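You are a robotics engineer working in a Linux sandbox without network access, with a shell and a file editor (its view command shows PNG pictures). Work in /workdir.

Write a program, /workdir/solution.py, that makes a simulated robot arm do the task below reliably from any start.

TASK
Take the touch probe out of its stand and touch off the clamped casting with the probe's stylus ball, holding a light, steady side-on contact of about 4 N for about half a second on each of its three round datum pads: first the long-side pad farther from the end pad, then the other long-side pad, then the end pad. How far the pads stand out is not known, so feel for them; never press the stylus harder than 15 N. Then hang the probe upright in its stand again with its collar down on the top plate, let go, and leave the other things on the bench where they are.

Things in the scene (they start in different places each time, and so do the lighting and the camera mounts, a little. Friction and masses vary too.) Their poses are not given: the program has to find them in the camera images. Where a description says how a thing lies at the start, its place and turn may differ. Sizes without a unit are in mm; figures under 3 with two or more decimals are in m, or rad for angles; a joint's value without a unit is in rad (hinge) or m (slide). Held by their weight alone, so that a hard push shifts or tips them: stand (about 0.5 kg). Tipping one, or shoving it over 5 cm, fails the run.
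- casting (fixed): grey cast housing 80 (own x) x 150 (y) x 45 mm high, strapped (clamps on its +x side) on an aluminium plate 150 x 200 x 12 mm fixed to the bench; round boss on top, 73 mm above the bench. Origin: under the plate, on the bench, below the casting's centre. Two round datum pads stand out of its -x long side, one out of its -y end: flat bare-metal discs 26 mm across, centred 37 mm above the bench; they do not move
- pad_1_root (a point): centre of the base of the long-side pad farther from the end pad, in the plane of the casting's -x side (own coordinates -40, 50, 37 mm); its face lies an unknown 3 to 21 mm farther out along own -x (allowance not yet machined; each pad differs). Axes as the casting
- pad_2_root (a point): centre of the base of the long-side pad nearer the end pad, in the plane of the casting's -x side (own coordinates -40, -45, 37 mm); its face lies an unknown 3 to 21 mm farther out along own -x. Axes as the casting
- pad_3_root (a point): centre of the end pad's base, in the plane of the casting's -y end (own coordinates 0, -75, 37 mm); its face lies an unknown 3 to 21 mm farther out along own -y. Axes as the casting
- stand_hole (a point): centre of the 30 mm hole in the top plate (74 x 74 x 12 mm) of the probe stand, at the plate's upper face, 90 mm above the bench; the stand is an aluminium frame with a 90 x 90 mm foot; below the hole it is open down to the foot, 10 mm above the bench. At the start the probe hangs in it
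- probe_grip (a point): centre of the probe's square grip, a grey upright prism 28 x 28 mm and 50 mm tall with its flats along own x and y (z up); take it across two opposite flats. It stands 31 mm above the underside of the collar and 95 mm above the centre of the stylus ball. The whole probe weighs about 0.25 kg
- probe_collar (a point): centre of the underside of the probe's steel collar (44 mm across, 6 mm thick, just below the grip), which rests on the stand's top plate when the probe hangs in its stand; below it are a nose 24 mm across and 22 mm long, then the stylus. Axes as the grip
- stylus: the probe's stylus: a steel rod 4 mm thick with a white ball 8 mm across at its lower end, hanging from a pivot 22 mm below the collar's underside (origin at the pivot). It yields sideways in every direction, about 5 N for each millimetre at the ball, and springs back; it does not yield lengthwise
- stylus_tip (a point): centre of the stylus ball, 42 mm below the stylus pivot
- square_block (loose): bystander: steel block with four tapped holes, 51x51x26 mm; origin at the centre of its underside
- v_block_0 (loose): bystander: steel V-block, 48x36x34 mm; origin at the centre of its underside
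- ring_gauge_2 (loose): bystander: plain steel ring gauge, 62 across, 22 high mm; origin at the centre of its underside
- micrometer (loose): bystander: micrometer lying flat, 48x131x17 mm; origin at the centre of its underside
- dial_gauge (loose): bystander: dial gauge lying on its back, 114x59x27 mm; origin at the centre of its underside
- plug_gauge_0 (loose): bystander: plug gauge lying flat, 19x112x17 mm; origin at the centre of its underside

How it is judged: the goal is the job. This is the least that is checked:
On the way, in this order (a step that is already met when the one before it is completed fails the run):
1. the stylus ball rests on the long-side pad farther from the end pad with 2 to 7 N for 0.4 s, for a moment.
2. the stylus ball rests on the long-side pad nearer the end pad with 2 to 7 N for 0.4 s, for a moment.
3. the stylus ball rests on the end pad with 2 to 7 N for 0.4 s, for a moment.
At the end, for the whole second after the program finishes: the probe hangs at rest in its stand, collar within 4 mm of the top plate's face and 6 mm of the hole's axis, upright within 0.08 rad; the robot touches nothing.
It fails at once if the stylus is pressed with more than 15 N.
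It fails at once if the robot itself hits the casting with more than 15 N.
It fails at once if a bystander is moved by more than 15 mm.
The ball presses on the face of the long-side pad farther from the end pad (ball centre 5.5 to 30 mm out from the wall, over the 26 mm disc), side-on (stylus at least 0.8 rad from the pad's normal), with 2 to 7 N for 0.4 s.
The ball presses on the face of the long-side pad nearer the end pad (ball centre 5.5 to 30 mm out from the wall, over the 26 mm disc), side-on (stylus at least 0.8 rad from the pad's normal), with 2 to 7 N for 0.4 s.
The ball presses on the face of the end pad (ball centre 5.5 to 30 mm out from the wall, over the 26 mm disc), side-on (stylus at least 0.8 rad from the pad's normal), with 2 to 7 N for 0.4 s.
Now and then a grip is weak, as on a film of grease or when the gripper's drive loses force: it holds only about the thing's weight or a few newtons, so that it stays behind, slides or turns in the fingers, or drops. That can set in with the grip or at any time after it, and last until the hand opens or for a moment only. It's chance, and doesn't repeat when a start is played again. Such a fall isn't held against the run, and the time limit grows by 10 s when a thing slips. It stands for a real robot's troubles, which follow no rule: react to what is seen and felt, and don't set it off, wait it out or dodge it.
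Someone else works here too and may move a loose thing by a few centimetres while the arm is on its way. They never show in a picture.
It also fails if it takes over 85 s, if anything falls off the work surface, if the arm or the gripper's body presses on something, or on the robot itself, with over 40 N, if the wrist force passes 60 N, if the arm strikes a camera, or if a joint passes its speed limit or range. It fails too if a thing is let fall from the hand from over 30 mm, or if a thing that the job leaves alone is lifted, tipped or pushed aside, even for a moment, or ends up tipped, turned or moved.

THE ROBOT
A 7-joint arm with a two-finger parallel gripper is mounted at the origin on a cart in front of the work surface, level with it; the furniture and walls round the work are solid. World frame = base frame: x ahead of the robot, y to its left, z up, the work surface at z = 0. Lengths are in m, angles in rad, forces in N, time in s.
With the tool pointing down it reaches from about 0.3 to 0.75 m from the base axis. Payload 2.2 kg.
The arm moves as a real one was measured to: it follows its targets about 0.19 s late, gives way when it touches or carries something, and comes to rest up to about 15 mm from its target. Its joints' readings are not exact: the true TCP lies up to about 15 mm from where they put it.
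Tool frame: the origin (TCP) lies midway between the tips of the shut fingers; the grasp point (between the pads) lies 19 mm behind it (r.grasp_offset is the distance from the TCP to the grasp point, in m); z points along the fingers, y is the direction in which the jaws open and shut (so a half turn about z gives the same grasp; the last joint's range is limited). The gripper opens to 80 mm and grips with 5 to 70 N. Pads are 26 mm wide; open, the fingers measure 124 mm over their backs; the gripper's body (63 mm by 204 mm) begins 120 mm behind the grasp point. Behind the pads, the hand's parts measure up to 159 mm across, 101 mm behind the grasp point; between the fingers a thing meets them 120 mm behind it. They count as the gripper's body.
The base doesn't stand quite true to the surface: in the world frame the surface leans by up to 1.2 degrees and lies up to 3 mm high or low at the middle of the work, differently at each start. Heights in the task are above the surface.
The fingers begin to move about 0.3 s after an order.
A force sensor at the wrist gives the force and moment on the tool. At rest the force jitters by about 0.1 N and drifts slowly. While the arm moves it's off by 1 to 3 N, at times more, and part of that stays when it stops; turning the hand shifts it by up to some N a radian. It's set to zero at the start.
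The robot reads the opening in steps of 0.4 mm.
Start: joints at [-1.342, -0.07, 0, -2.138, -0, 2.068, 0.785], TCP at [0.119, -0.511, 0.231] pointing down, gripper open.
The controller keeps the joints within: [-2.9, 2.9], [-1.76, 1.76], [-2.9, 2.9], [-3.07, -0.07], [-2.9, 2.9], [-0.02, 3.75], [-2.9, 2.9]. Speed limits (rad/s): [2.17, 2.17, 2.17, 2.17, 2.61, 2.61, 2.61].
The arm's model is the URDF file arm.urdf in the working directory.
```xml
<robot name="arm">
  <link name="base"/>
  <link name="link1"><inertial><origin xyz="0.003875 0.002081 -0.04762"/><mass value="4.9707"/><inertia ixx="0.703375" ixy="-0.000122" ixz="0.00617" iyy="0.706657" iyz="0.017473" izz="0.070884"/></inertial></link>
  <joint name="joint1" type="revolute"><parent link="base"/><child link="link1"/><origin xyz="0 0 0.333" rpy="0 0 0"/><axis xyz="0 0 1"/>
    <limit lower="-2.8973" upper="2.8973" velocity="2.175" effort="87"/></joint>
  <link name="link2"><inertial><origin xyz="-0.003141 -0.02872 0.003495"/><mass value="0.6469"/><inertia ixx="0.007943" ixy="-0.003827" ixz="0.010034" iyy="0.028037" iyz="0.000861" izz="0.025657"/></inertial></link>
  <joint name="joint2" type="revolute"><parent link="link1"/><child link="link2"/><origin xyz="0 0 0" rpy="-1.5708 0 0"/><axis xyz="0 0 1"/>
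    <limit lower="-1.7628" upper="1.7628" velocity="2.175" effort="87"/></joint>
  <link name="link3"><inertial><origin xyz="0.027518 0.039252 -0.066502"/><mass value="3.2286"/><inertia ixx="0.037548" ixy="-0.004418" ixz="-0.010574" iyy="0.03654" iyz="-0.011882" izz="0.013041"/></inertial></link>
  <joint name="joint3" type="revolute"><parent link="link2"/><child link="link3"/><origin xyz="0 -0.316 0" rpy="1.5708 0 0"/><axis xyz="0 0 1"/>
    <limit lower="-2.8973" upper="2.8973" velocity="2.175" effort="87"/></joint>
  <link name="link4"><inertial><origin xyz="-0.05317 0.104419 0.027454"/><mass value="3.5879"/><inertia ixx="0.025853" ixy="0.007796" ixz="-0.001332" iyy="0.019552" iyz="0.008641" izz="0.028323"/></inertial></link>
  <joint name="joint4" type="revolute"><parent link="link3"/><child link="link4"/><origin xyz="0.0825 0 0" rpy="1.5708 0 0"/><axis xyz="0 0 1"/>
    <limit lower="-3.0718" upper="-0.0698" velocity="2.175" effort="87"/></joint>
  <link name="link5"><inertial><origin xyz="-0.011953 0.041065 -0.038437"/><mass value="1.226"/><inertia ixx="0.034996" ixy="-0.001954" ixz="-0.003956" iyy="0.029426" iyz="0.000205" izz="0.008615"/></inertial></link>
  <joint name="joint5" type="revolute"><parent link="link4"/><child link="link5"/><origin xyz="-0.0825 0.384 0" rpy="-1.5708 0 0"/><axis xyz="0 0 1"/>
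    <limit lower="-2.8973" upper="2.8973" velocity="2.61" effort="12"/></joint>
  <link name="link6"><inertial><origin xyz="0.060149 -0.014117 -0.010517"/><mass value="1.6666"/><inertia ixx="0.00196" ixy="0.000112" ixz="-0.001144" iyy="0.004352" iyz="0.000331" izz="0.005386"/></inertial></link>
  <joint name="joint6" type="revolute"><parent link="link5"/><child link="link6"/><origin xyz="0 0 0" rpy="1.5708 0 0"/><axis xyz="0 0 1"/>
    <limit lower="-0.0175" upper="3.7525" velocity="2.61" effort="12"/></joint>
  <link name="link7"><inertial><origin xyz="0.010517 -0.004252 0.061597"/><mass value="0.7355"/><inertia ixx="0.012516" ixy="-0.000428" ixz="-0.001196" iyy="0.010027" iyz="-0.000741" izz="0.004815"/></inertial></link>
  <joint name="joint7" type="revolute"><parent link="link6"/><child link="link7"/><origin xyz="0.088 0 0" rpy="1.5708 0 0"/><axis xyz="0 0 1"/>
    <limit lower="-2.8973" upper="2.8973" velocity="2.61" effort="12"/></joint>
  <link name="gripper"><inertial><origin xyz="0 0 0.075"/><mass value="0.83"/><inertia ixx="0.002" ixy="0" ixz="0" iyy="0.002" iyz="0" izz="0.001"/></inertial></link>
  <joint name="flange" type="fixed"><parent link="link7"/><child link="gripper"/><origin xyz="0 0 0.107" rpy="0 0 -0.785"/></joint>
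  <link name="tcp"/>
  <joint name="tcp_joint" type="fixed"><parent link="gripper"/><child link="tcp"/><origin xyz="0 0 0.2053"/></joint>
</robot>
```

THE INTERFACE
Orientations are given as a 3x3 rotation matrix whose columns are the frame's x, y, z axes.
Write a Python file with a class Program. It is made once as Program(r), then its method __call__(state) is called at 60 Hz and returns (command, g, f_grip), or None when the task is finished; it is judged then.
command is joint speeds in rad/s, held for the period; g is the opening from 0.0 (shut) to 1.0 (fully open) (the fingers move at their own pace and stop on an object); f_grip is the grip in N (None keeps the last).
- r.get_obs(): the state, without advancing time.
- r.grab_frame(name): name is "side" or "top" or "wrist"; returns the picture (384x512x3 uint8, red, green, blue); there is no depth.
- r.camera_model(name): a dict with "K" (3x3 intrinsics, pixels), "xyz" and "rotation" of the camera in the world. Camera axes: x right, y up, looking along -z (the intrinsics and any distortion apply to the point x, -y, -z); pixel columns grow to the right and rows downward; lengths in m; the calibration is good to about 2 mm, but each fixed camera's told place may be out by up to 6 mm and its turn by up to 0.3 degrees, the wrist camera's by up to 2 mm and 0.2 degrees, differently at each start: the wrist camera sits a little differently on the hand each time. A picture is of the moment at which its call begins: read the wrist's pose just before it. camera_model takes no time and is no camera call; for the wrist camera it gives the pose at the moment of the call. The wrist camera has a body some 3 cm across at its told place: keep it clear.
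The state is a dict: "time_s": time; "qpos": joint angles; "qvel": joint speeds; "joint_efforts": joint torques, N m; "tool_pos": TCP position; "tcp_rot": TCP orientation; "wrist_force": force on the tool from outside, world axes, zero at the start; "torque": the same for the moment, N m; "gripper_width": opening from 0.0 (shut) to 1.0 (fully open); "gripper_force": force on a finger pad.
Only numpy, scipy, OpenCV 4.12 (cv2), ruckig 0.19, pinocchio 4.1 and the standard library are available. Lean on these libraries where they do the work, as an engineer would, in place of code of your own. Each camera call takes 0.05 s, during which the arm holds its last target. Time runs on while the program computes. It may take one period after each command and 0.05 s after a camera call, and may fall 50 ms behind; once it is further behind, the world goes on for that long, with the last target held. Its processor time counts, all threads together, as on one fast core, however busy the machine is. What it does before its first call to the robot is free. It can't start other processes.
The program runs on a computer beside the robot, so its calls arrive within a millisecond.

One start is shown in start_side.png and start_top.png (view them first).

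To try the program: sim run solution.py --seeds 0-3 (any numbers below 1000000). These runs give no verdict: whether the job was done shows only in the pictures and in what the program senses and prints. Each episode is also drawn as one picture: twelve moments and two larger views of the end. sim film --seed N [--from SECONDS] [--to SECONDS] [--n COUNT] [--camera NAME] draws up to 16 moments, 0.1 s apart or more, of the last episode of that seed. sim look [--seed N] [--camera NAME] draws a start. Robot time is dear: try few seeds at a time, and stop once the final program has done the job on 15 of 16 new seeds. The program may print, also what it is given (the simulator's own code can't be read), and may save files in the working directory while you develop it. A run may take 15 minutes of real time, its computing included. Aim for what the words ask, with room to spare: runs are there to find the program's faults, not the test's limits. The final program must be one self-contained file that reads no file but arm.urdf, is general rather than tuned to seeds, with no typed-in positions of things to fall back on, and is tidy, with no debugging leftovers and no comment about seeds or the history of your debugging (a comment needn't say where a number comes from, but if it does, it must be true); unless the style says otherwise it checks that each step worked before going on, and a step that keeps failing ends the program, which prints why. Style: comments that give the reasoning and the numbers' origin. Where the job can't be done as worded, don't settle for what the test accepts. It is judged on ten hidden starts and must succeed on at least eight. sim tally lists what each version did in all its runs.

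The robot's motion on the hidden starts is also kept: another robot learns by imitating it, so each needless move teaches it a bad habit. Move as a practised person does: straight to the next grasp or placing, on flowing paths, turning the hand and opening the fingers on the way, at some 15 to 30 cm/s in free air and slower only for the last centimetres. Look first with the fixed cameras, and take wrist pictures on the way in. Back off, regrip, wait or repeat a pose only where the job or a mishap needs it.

View /workdir/start_side.png

View /workdir/start_top.png

```bash
cd /workdir; ls -la; sim --help; sim run --help; sim look --help; sim film --help; nproc; python3 -c "import matplotlib; print('mpl')"
```

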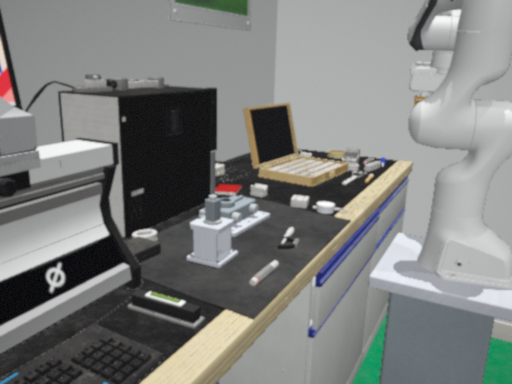

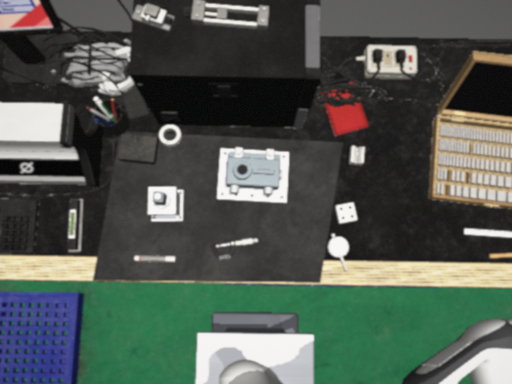

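```text
total 544
drwxr-xr-x  3 agent agent   4096 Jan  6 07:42 .
drwxr-xr-x 23 root  root    4096 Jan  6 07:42 ..
-rw-r--r--  1 agent agent   3568 Jan  1  1970 arm.urdf
drwxr-xr-x  2 agent agent   4096 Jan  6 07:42 pics
-rw-r--r--  1 agent agent 274001 Jan  1  1970 start_side.png
-rw-r--r--  1 agent agent 265589 Jan  1  1970 start_top.png
usage: sim [-h] {run,look,film,tally} ...

positional arguments:
  {run,look,film,tally}

options:
  -h, --help            show this help message and exit
usage: sim run [-h] [--seeds SEEDS] [--film] program

positional arguments:
  program

options:
  -h, --help     show this help message and exit
  --seeds SEEDS
  --film
usage: sim look [-h] [--seed SEED] [--camera CAMERA]

options:
  -h, --help       show this help message and exit
  --seed SEED
  --camera CAMERA
usage: sim film [-h] [--seed SEED] [--from START] [--to STOP] [--n N]
                [--camera CAMERA]

options:
  -h, --help       show this help message and exit
  --seed SEED
  --from START
  --to STOP
  --n N
  --camera CAMERA
4
Traceback (most recent call last):
  File "<string>", line 1, in <module>
    import matplotlib; print('mpl')
    ^^^^^^^^^^^^^^^^^
ModuleNotFoundError: No module named 'matplotlib'
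```

```bash
cd /workdir; for s in 0 1 2; do sim look --seed $s; done; sim look --seed 0 --camera wrist; ls pics; sim tally; python3 -V; pip list 2>/dev/null
```

```text
picture: /workdir/pics/look_1.png
picture: /workdir/pics/look_2.png
picture: /workdir/pics/look_3.png
picture: /workdir/pics/look_4.png
look_1.png
look_2.png
look_3.png
look_4.png
no runs yet
Python 3.13.15
```

View /workdir/pics/look_1.png

View /workdir/pics/look_2.png

View /workdir/pics/look_4.png

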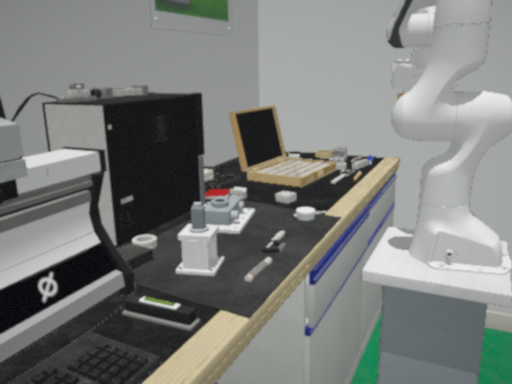

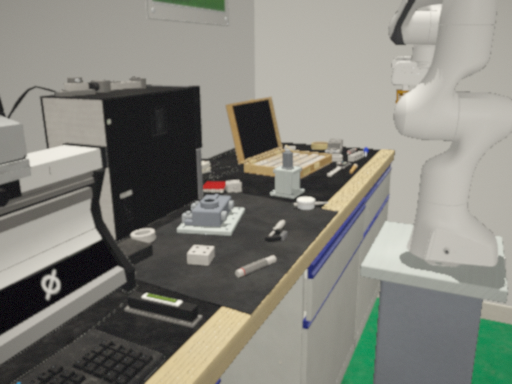

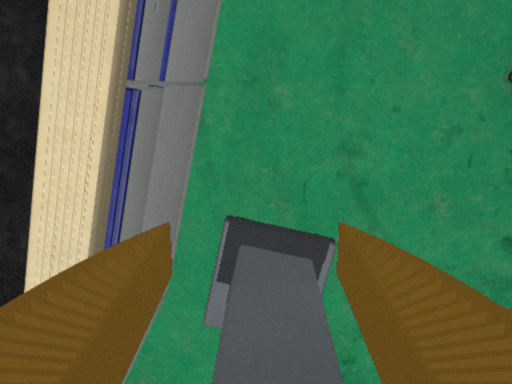

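```bash
cd /workdir; mkdir -p dev data; cat > dev/capture.py <<'E'
import numpy as np, pickle, time, os
class Program:
    def __init__(s,r): s.r=r
    def __call__(s,st):
        d={'state':st}
        for n in ('top','side','wrist'):
            d[n+'_m']=s.r.camera_model(n); d[n]=s.r.grab_frame(n)
        f='/workdir/data/cap_%d.pkl'%time.time_ns()
        pickle.dump(d,open(f,'wb'))
        print(f); 
        print({k:v for k,v in d.items() if k.endswith('_m') or k=='state'}, s.r.grasp_offset, [a for a in dir(s.r) if a[0]!='_'])
        return None
E
sim run dev/capture.py --seeds 0-1; ls data
```

```bash
cd /workdir; for s in $(seq 0 23); do sim look --seed $s --camera top; done | tail -2; python3 -c "
import cv2,numpy as np
ims=[cv2.imread(f'pics/look_{i}.png')[90:300,70:420] for i in range(5,29)]
cv2.imwrite('pics/m.png',np.vstack([np.hstack(ims[i*4:i*4+4]) for i in range(6)]))"
```

```text
seed 0: ran (1.45 s)
  peaks (forces smoothed over 0.04 s; joint_speed as a share of its limit): {'wrist_N': 0.04, 'joint_speed': 0.0}
  printed:
    /workdir/data/cap_1799221471905484755.pkl
    {'state': {'time_s': 0.0, 'qpos': array([-1.34200265e+00, -6.62908755e-02,  5.54633229e-06, -2.13845816e+00,
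           -3.48830180e-08,  2.06786537e+00,  7.85005498e-01]), 'qvel': array([-0.0027392 , -0.00111967, -0.00207497, -0.00023693,  0.00134344,
            0.00357667,  0.00034515]), 'joint_efforts': array([ -0.07979101, -28.25928811,  -0.11566738,  23.12118319,
             0.56688216,   2.52031565,   0.03767875]), 'tool_pos': array([ 0.1189456 , -0.51076574,  0.22888027]), 'tcp_rot': array([[ 2.26800754e-01, -9.73940689e-01, -9.76094393e-04],
           [-9.73931677e-01, -2.26802854e-01,  4.18970215e-03],
           [-4.30190240e-03,  4.21642878e-07, -9.99990747e-01]]), 'wrist_force': array([0., 0., 0.]), 'torque': array([-0.00192328, -0.00124405, -0.00289292]), 'gripper_force': 0.0, 'gripper_width': 0.9998012422360248}, 'top_m': {'K': array([[499.92993861,   0.        , 260.10325603],
           [  0.        , 499.92993861, 193.58396638],
           [  0.        ,   0.        ,   1.        ]]), 'xyz': array([ 0.27131082, -0.00426132,  1.39006558]), 'rotation': array([[ 2.57374328e-03,  9.81476130e-01, -1.91567175e-01],
           [-9.99959099e-01,  8.65008229e-04, -9.00286323e-03],
           [-8.67038818e-03,  1.91582511e-01,  9.81438213e-01]])}, 'side_m': {'K': array([[469.17037491,   0.        , 253.77076455],
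           [  0.        , 469.17037491, 189.82440679],
           [  0.        ,   0.        ,   1.        ]]), 'xyz': array([-0.06178121,  1.13487495,  0.45919123]), 'rotation': array([[-0.90023751,  0.10144423, -0.42341646],
           [-0.43498347, -0.25203217,  0.86444732],
           [-0.01902137,  0.96238706,  0.27101537]])}, 'wrist_m': {'K': array([[409.337017  ,   0.        , 259.91850829],
           [  0.        , 409.337017  , 191.9061566 ],
           [  0.        ,   0.        ,   1.        ]]), 'xyz': array([ 0.13286853, -0.58451559,  0.41346649]), 'rotation': array([[-9.74054086e-01,  2.18941917e-01,  5.72981109e-02],
           [-2.26314202e-01, -9.41508741e-01, -2.49686148e-01],
           [-7.20091744e-04, -2.56175189e-01,  9.66630102e-01]])}} 0.0189 ['IKError', 'camera_model', 'get_obs', 'grab_frame', 'grasp_offset']
seed 1: ran (1.45 s)
  peaks (forces smoothed over 0.04 s; joint_speed as a share of its limit): {'wrist_N': 0.07, 'joint_speed': 0.0}
  printed:
    /workdir/data/cap_1799221471849655318.pkl
    {'state': {'time_s': 0.0, 'qpos': array([-1.34199935e+00, -6.63142833e-02,  1.14360229e-06, -2.13847105e+00,
            9.68168679e-07,  2.06786957e+00,  7.84998563e-01]), 'qvel': array([-0.00214863,  0.0001213 ,  0.00279713,  0.00274453,  0.00168471,
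            0.00224024,  0.00094742]), 'joint_efforts': array([  0.45366109, -28.45104264,   0.44931391,  23.0821917 ,
             0.59297602,   2.50740109,   0.03626316]), 'tool_pos': array([ 0.11894491, -0.51076414,  0.22888695]), 'tcp_rot': array([[ 2.26805997e-01, -9.73939472e-01, -9.71606787e-04],
           [-9.73930521e-01, -2.26808078e-01,  4.17562548e-03],
           [-4.28717474e-03, -7.79396012e-07, -9.99990810e-01]]), 'wrist_force': array([0., 0., 0.]), 'torque': array([ 0.00285476, -0.00653157,  0.00193243]), 'gripper_force': 0.0, 'gripper_width': 0.9998012422360248}, 'top_m': {'K': array([[499.92993861,   0.        , 260.10325603],
           [  0.        , 499.92993861, 193.58396638],
           [  0.        ,   0.        ,   1.        ]]), 'xyz': array([0.29353436, 0.0020374 , 1.3863842 ]), 'rotation': array([[-0.01897851,  0.98828473, -0.15143678],
           [-0.99980751, -0.01800551,  0.00779396],
           [ 0.00497595,  0.15155555,  0.98843622]])}, 'side_m': {'K': array([[469.17037491,   0.        , 253.77076455],
           [  0.        , 469.17037491, 189.82440679],
           [  0.        ,   0.        ,   1.        ]]), 'xyz': array([-0.03655504,  1.14542199,  0.47453825]), 'rotation': array([[-0.90780076,  0.12811574, -0.39935465],
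           [-0.41932078, -0.25855176,  0.87024196],
           [ 0.00823784,  0.95746402,  0.28843507]])}, 'wrist_m': {'K': array([[409.337017  ,   0.        , 259.91850829],
           [  0.        , 409.337017  , 191.9061566 ],
           [  0.        ,   0.        ,   1.        ]]), 'xyz': array([ 0.13286832, -0.58451063,  0.41347708]), 'rotation': array([[-9.74054033e-01,  2.18942846e-01,  5.72954641e-02],
           [-2.26314431e-01, -9.41511808e-01, -2.49674374e-01],
           [-7.20062033e-04, -2.56163122e-01,  9.66633300e-01]])}} 0.0189 ['IKError', 'camera_model', 'get_obs', 'grab_frame', 'grasp_offset']
2 run
cap_1799221471849655318.pkl
cap_1799221471905484755.pkl
```

```text
picture: /workdir/pics/look_27.png
picture: /workdir/pics/look_28.png
```

View /workdir/pics/m.png

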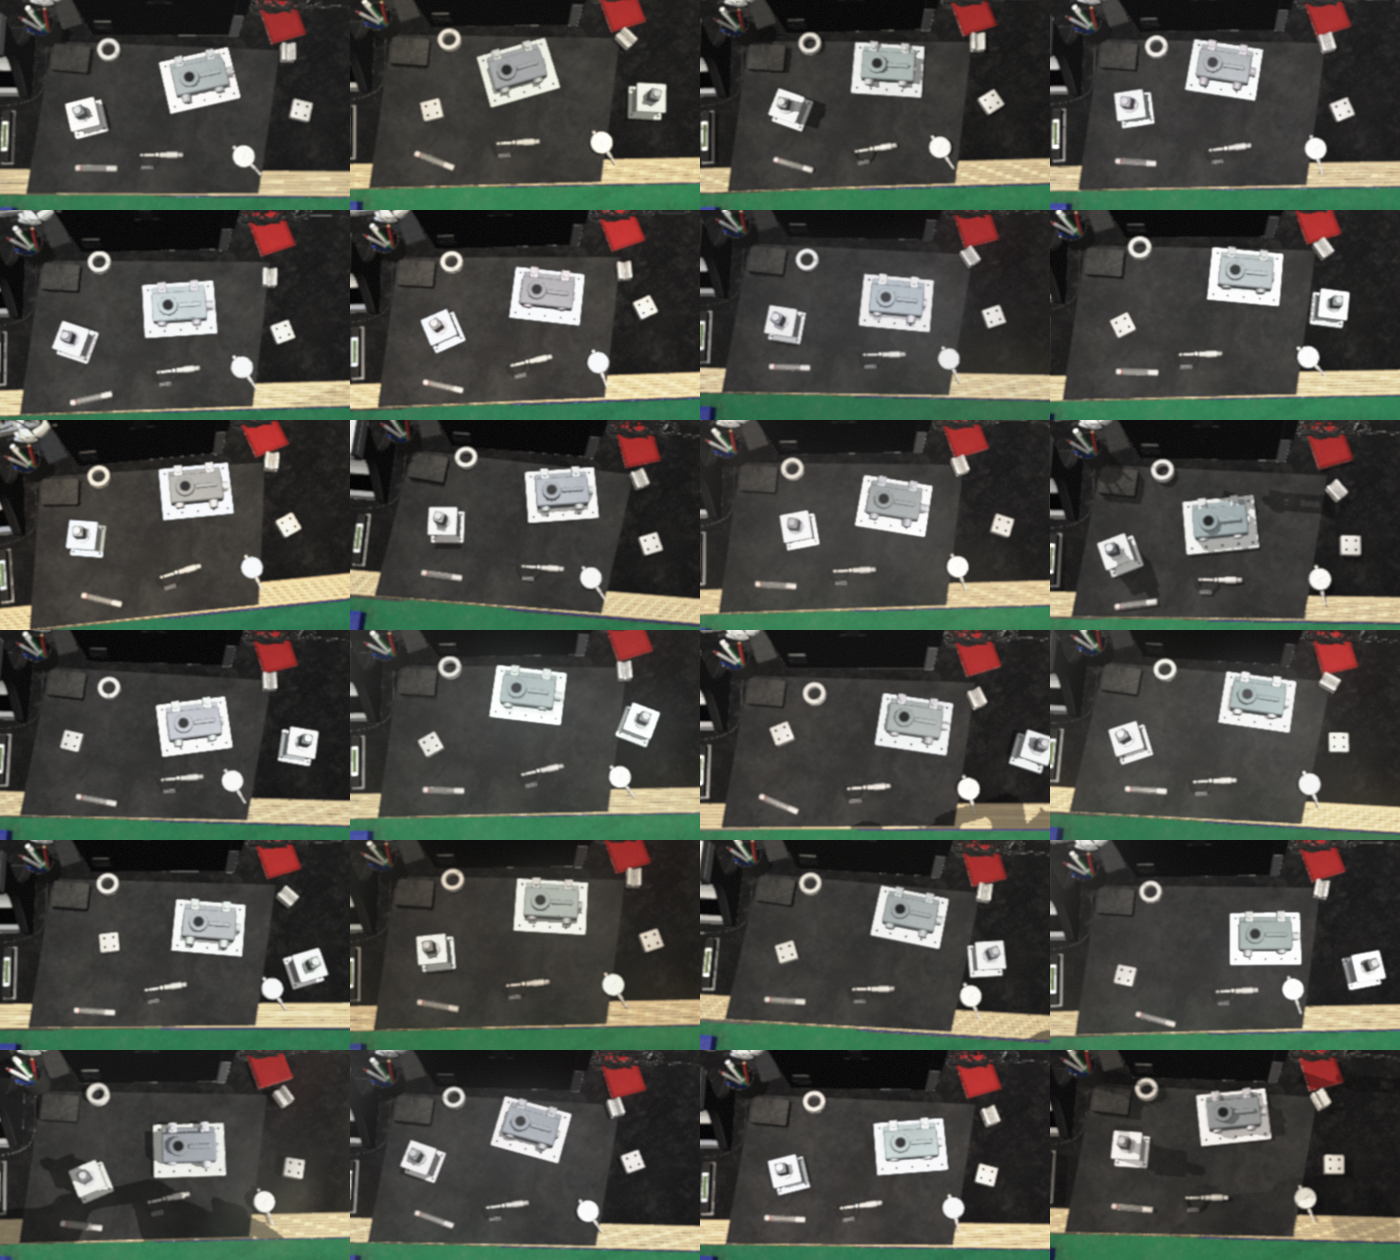

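```bash
cd /workdir; rm data/*; sed -i '/print({k/d' dev/capture.py; sim run dev/capture.py --seeds 0-23 > dev/cap.log; python3 - <<'E'
import re,os
t=open('/workdir/dev/cap.log').read()
for s,f in re.findall(r'seed (\d+):.*?(/workdir/data/\S+)',t,re.S): os.rename(f,f'/workdir/data/s{s}.pkl')
import pickle,cv2,numpy as np
rows=[]
for s in (0,1,11,20):
    d=pickle.load(open(f'/workdir/data/s{s}.pkl','rb'))
    a=cv2.resize(d['top'][130:240,110:400],None,fx=3.5,fy=3.5,interpolation=cv2.INTER_CUBIC)
    b=cv2.resize(d['side'][150:290,150:340],None,fx=385/140,fy=385/140,interpolation=cv2.INTER_CUBIC)
    rows.append(np.hstack([a,b]))
cv2.imwrite('/workdir/pics/m.png',np.vstack(rows)[...,::-1])
E
ls data
```

View /workdir/pics/m.png

```text
s0.pkl
s1.pkl
s10.pkl
s11.pkl
s12.pkl
s13.pkl
s14.pkl
s15.pkl
s16.pkl
s17.pkl
s18.pkl
s19.pkl
s2.pkl
s20.pkl
s21.pkl
s22.pkl
s23.pkl
s3.pkl
s4.pkl
s5.pkl
s6.pkl
s7.pkl
s8.pkl
s9.pkl
```

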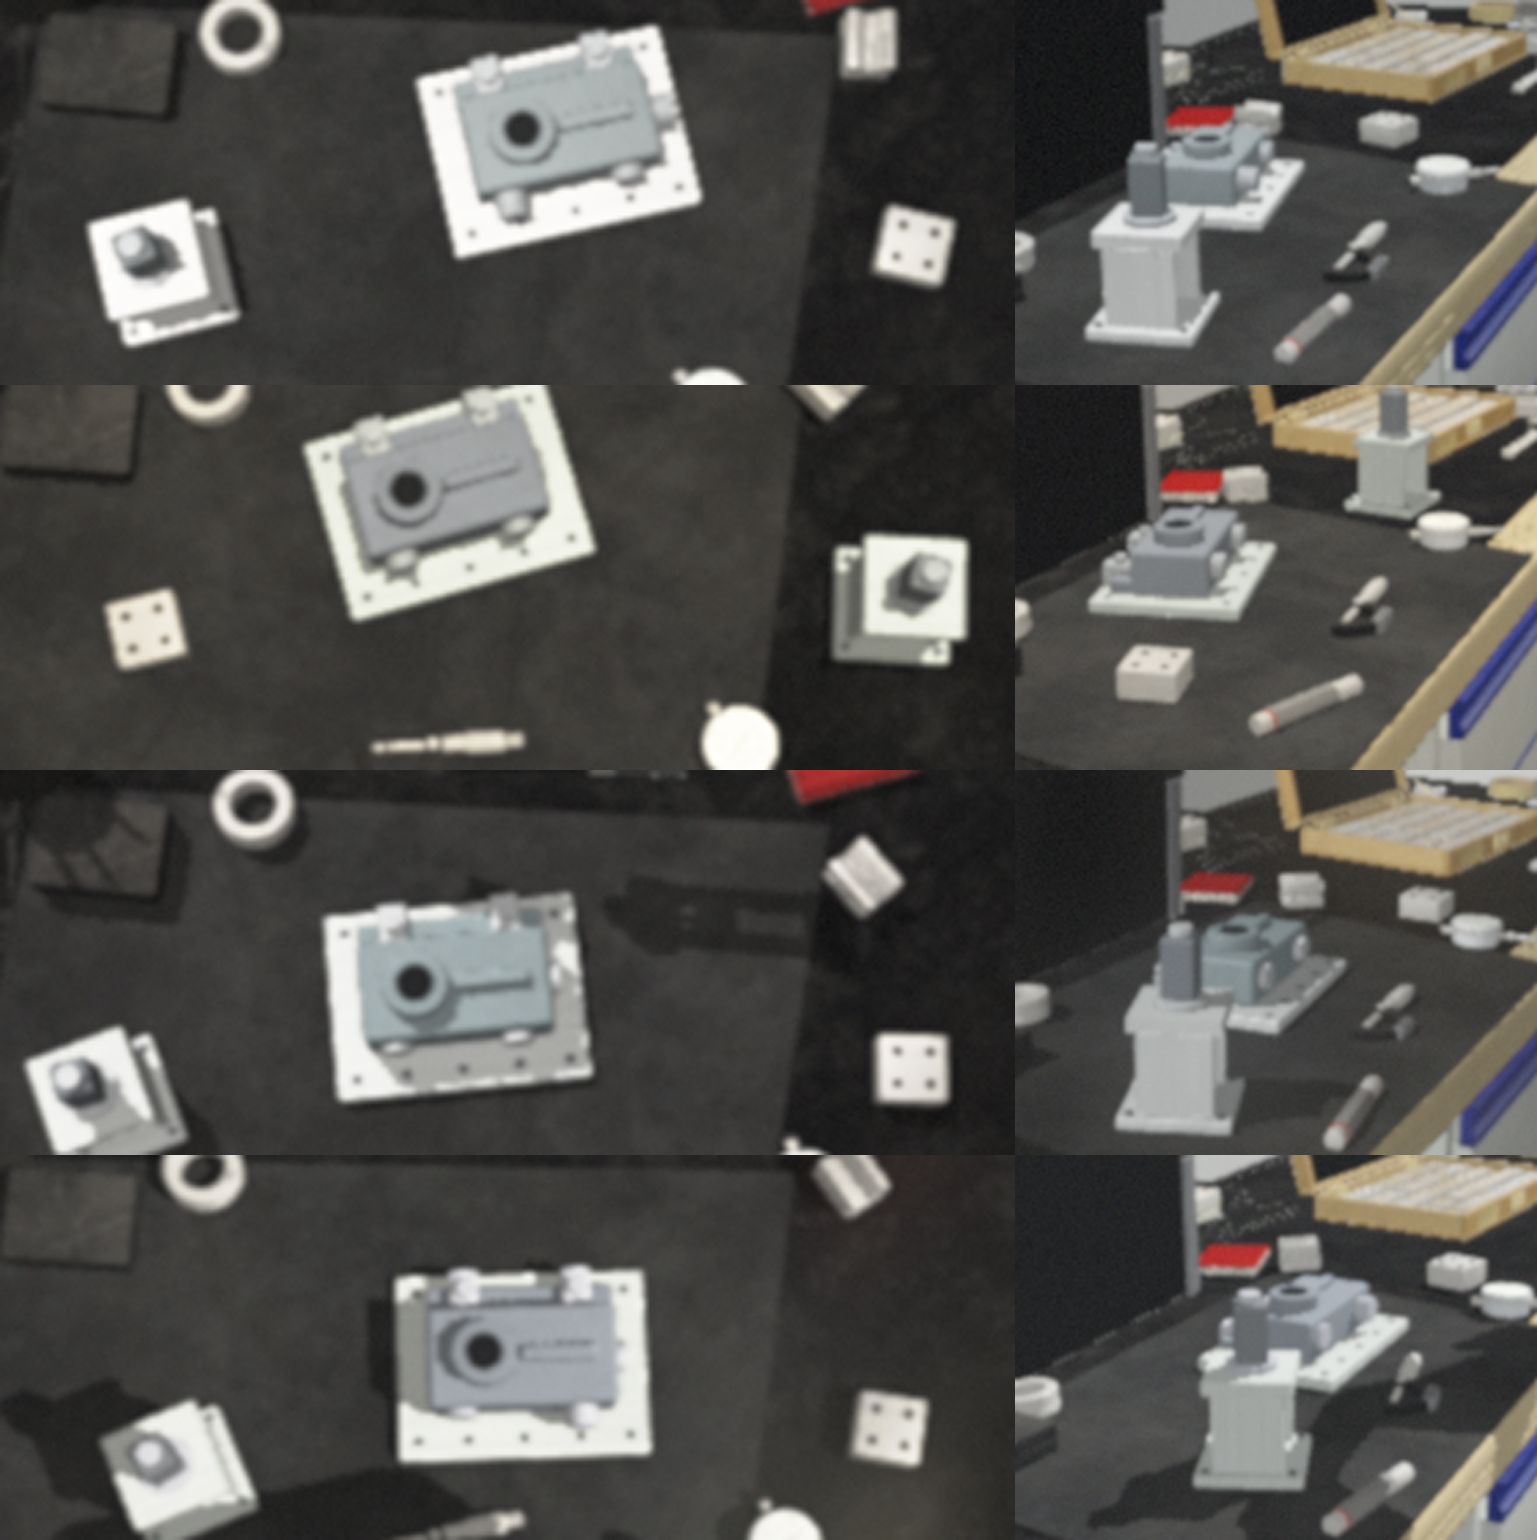

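```bash
cd /workdir; cat > dev/util.py <<'E'
import numpy as np, cv2, pickle
def proj(m,P):
    c=(np.asarray(P,float)-m['xyz'])@m['rotation']*[1,-1,-1]
    u=c@m['K'].T; return u[...,:2]/u[...,2:]
def back(m,uv,z):
    d=m['rotation']@(np.linalg.solve(m['K'],[uv[0],uv[1],1])*[1,-1,-1]); return m['xyz']+d*(z-m['xyz'][2])/d[2]
def rect(im,m,z,x0,x1,y0,y1,res):
    X,Y=np.meshgrid(np.arange(x1,x0,-res),np.arange(y1,y0,-res),indexing='ij')
    uv=proj(m,np.stack([X,Y,0*X+z],-1)).astype(np.float32)
    return cv2.remap(im,uv[...,0],uv[...,1],cv2.INTER_CUBIC)
E
python3 - <<'E'
import sys; sys.path.insert(0,'/workdir/dev')
from util import *
for s in range(24):
    d=pickle.load(open(f'/workdir/data/s{s}.pkl','rb'))
    im=rect(d['top'],d['top_m'],0.03,.25,.85,-.55,.5,.0025)
    g=im.min(2); n,l,st,c=cv2.connectedComponentsWithStats((g>100).astype(np.uint8))
    print(s,[(int(a[4]),round(.85-k[1]*.0025,3),round(.5-k[0]*.0025,3)) for a,k in zip(st[1:],c[1:]) if 1000<a[4]<6000])
ims=[]
for s in (0,3,13,14):
    d=pickle.load(open(f'/workdir/data/s{s}.pkl','rb'))
    im=rect(d['top'],d['top_m'],0.0,.2,1.0,-.6,.6,.002); im=(255*(im/255.)**.5).astype(np.uint8)
    for x in np.arange(.2,1,.1): cv2.line(im,(0,int((1-x)/.002)),(600,int((1-x)/.002)),(255,0,0),1); cv2.putText(im,'%.1f'%x,(0,int((1-x)/.002)),0,.4,(255,255,0))
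    ims.append(im[:400,:600])
cv2.imwrite('/workdir/pics/m.png',np.vstack([np.hstack(ims[:2]),np.hstack(ims[2:])])[...,::-1])
E
```

View /workdir/pics/m.png

```text
0 [(1548, np.float64(0.645), np.float64(-0.526)), (4930, np.float64(0.606), np.float64(-0.017)), (1622, np.float64(0.498), np.float64(0.296)), (4964, np.float64(0.324), np.float64(-0.311))]
1 [(1921, np.float64(0.643), np.float64(-0.522)), (4729, np.float64(0.593), np.float64(0.051)), (1440, np.float64(0.505), np.float64(-0.304)), (4993, np.float64(0.319), np.float64(-0.313))]
2 [(1634, np.float64(0.646), np.float64(-0.525)), (4823, np.float64(0.621), np.float64(0.001)), (1438, np.float64(0.513), np.float64(0.284)), (4376, np.float64(0.317), np.float64(-0.332))]
3 [(1408, np.float64(0.644), np.float64(-0.529)), (4959, np.float64(0.616), np.float64(0.04)), (1635, np.float64(0.507), np.float64(0.294)), (5118, np.float64(0.319), np.float64(-0.307))]
4 [(1542, np.float64(0.639), np.float64(-0.526)), (4864, np.float64(0.556), np.float64(0.016)), (1501, np.float64(0.472), np.float64(0.305)), (5143, np.float64(0.315), np.float64(-0.301))]
5 [(1651, np.float64(0.641), np.float64(-0.525)), (4880, np.float64(0.58), np.float64(-0.029)), (1657, np.float64(0.492), np.float64(0.268)), (5108, np.float64(0.318), np.float64(-0.307))]
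6 [(1275, np.float64(0.651), np.float64(-0.528)), (4910, np.float64(0.547), np.float64(-0.03)), (1543, np.float64(0.477), np.float64(0.284)), (4927, np.float64(0.324), np.float64(-0.321))]
7 [(1640, np.float64(0.648), np.float64(-0.526)), (4937, np.float64(0.62), np.float64(-0.044)), (1579, np.float64(0.526), np.float64(-0.275)), (5168, np.float64(0.323), np.float64(-0.305))]
8 [(1455, np.float64(0.646), np.float64(-0.528)), (4864, np.float64(0.624), np.float64(-0.04)), (1594, np.float64(0.518), np.float64(0.28)), (5081, np.float64(0.32), np.float64(-0.306))]
9 [(1458, np.float64(0.653), np.float64(-0.526)), (4798, np.float64(0.62), np.float64(-0.04)), (1543, np.float64(0.506), np.float64(0.277)), (4762, np.float64(0.329), np.float64(-0.326))]
10 [(1814, np.float64(0.645), np.float64(-0.524)), (4973, np.float64(0.573), np.float64(-0.037)), (1664, np.float64(0.511), np.float64(0.231)), (5249, np.float64(0.321), np.float64(-0.303))]
11 [(1638, np.float64(0.638), np.float64(-0.526)), (4697, np.float64(0.534), np.float64(0.055)), (1518, np.float64(0.444), np.float64(0.325)), (4666, np.float64(0.316), np.float64(-0.337))]
12 [(1565, np.float64(0.646), np.float64(-0.526)), (4960, np.float64(0.549), np.float64(-0.019)), (1599, np.float64(0.499), np.float64(-0.315)), (4478, np.float64(0.312), np.float64(-0.33))]
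13 [(1672, np.float64(0.649), np.float64(-0.526)), (5037, np.float64(0.622), np.float64(0.036)), (1610, np.float64(0.531), np.float64(-0.265)), (5074, np.float64(0.324), np.float64(-0.31))]
14 [(1816, np.float64(0.649), np.float64(-0.524)), (4950, np.float64(0.568), np.float64(-0.064)), (1590, np.float64(0.491), np.float64(-0.389)), (1721, np.float64(0.319), np.float64(-0.464)), (1099, np.float64(0.298), np.float64(0.385))]
15 [(1694, np.float64(0.641), np.float64(-0.523)), (4912, np.float64(0.618), np.float64(-0.038)), (1707, np.float64(0.482), np.float64(0.305)), (5081, np.float64(0.32), np.float64(-0.308))]
16 [(1206, np.float64(0.642), np.float64(-0.531)), (4891, np.float64(0.563), np.float64(-0.055)), (1448, np.float64(0.446), np.float64(-0.328)), (4894, np.float64(0.32), np.float64(-0.333))]
17 [(1558, np.float64(0.638), np.float64(-0.524)), (4796, np.float64(0.611), np.float64(-0.032)), (1498, np.float64(0.488), np.float64(0.288)), (4585, np.float64(0.318), np.float64(-0.336))]
18 [(1841, np.float64(0.648), np.float64(-0.523)), (4884, np.float64(0.607), np.float64(-0.04)), (1597, np.float64(0.498), np.float64(-0.26)), (4761, np.float64(0.323), np.float64(-0.31))]
19 [(1992, np.float64(0.651), np.float64(-0.522)), (4924, np.float64(0.546), np.float64(-0.073)), (1487, np.float64(0.451), np.float64(-0.346)), (4667, np.float64(0.316), np.float64(-0.317))]
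20 [(1223, np.float64(0.642), np.float64(-0.532)), (4859, np.float64(0.531), np.float64(-0.025)), (1530, np.float64(0.449), np.float64(0.249)), (4099, np.float64(0.324), np.float64(-0.367))]
21 [(1664, np.float64(0.654), np.float64(-0.525)), (4894, np.float64(0.619), np.float64(0.015)), (1621, np.float64(0.519), np.float64(0.318)), (5139, np.float64(0.326), np.float64(-0.307))]
22 [(1388, np.float64(0.644), np.float64(-0.528)), (4963, np.float64(0.563), np.float64(-0.06)), (1583, np.float64(0.479), np.float64(0.282)), (4984, np.float64(0.32), np.float64(-0.318))]
23 [(1505, np.float64(0.642), np.float64(-0.527)), (4738, np.float64(0.626), np.float64(-0.007)), (1559, np.float64(0.522), np.float64(0.281)), (4561, np.float64(0.323), np.float64(-0.337))]
```

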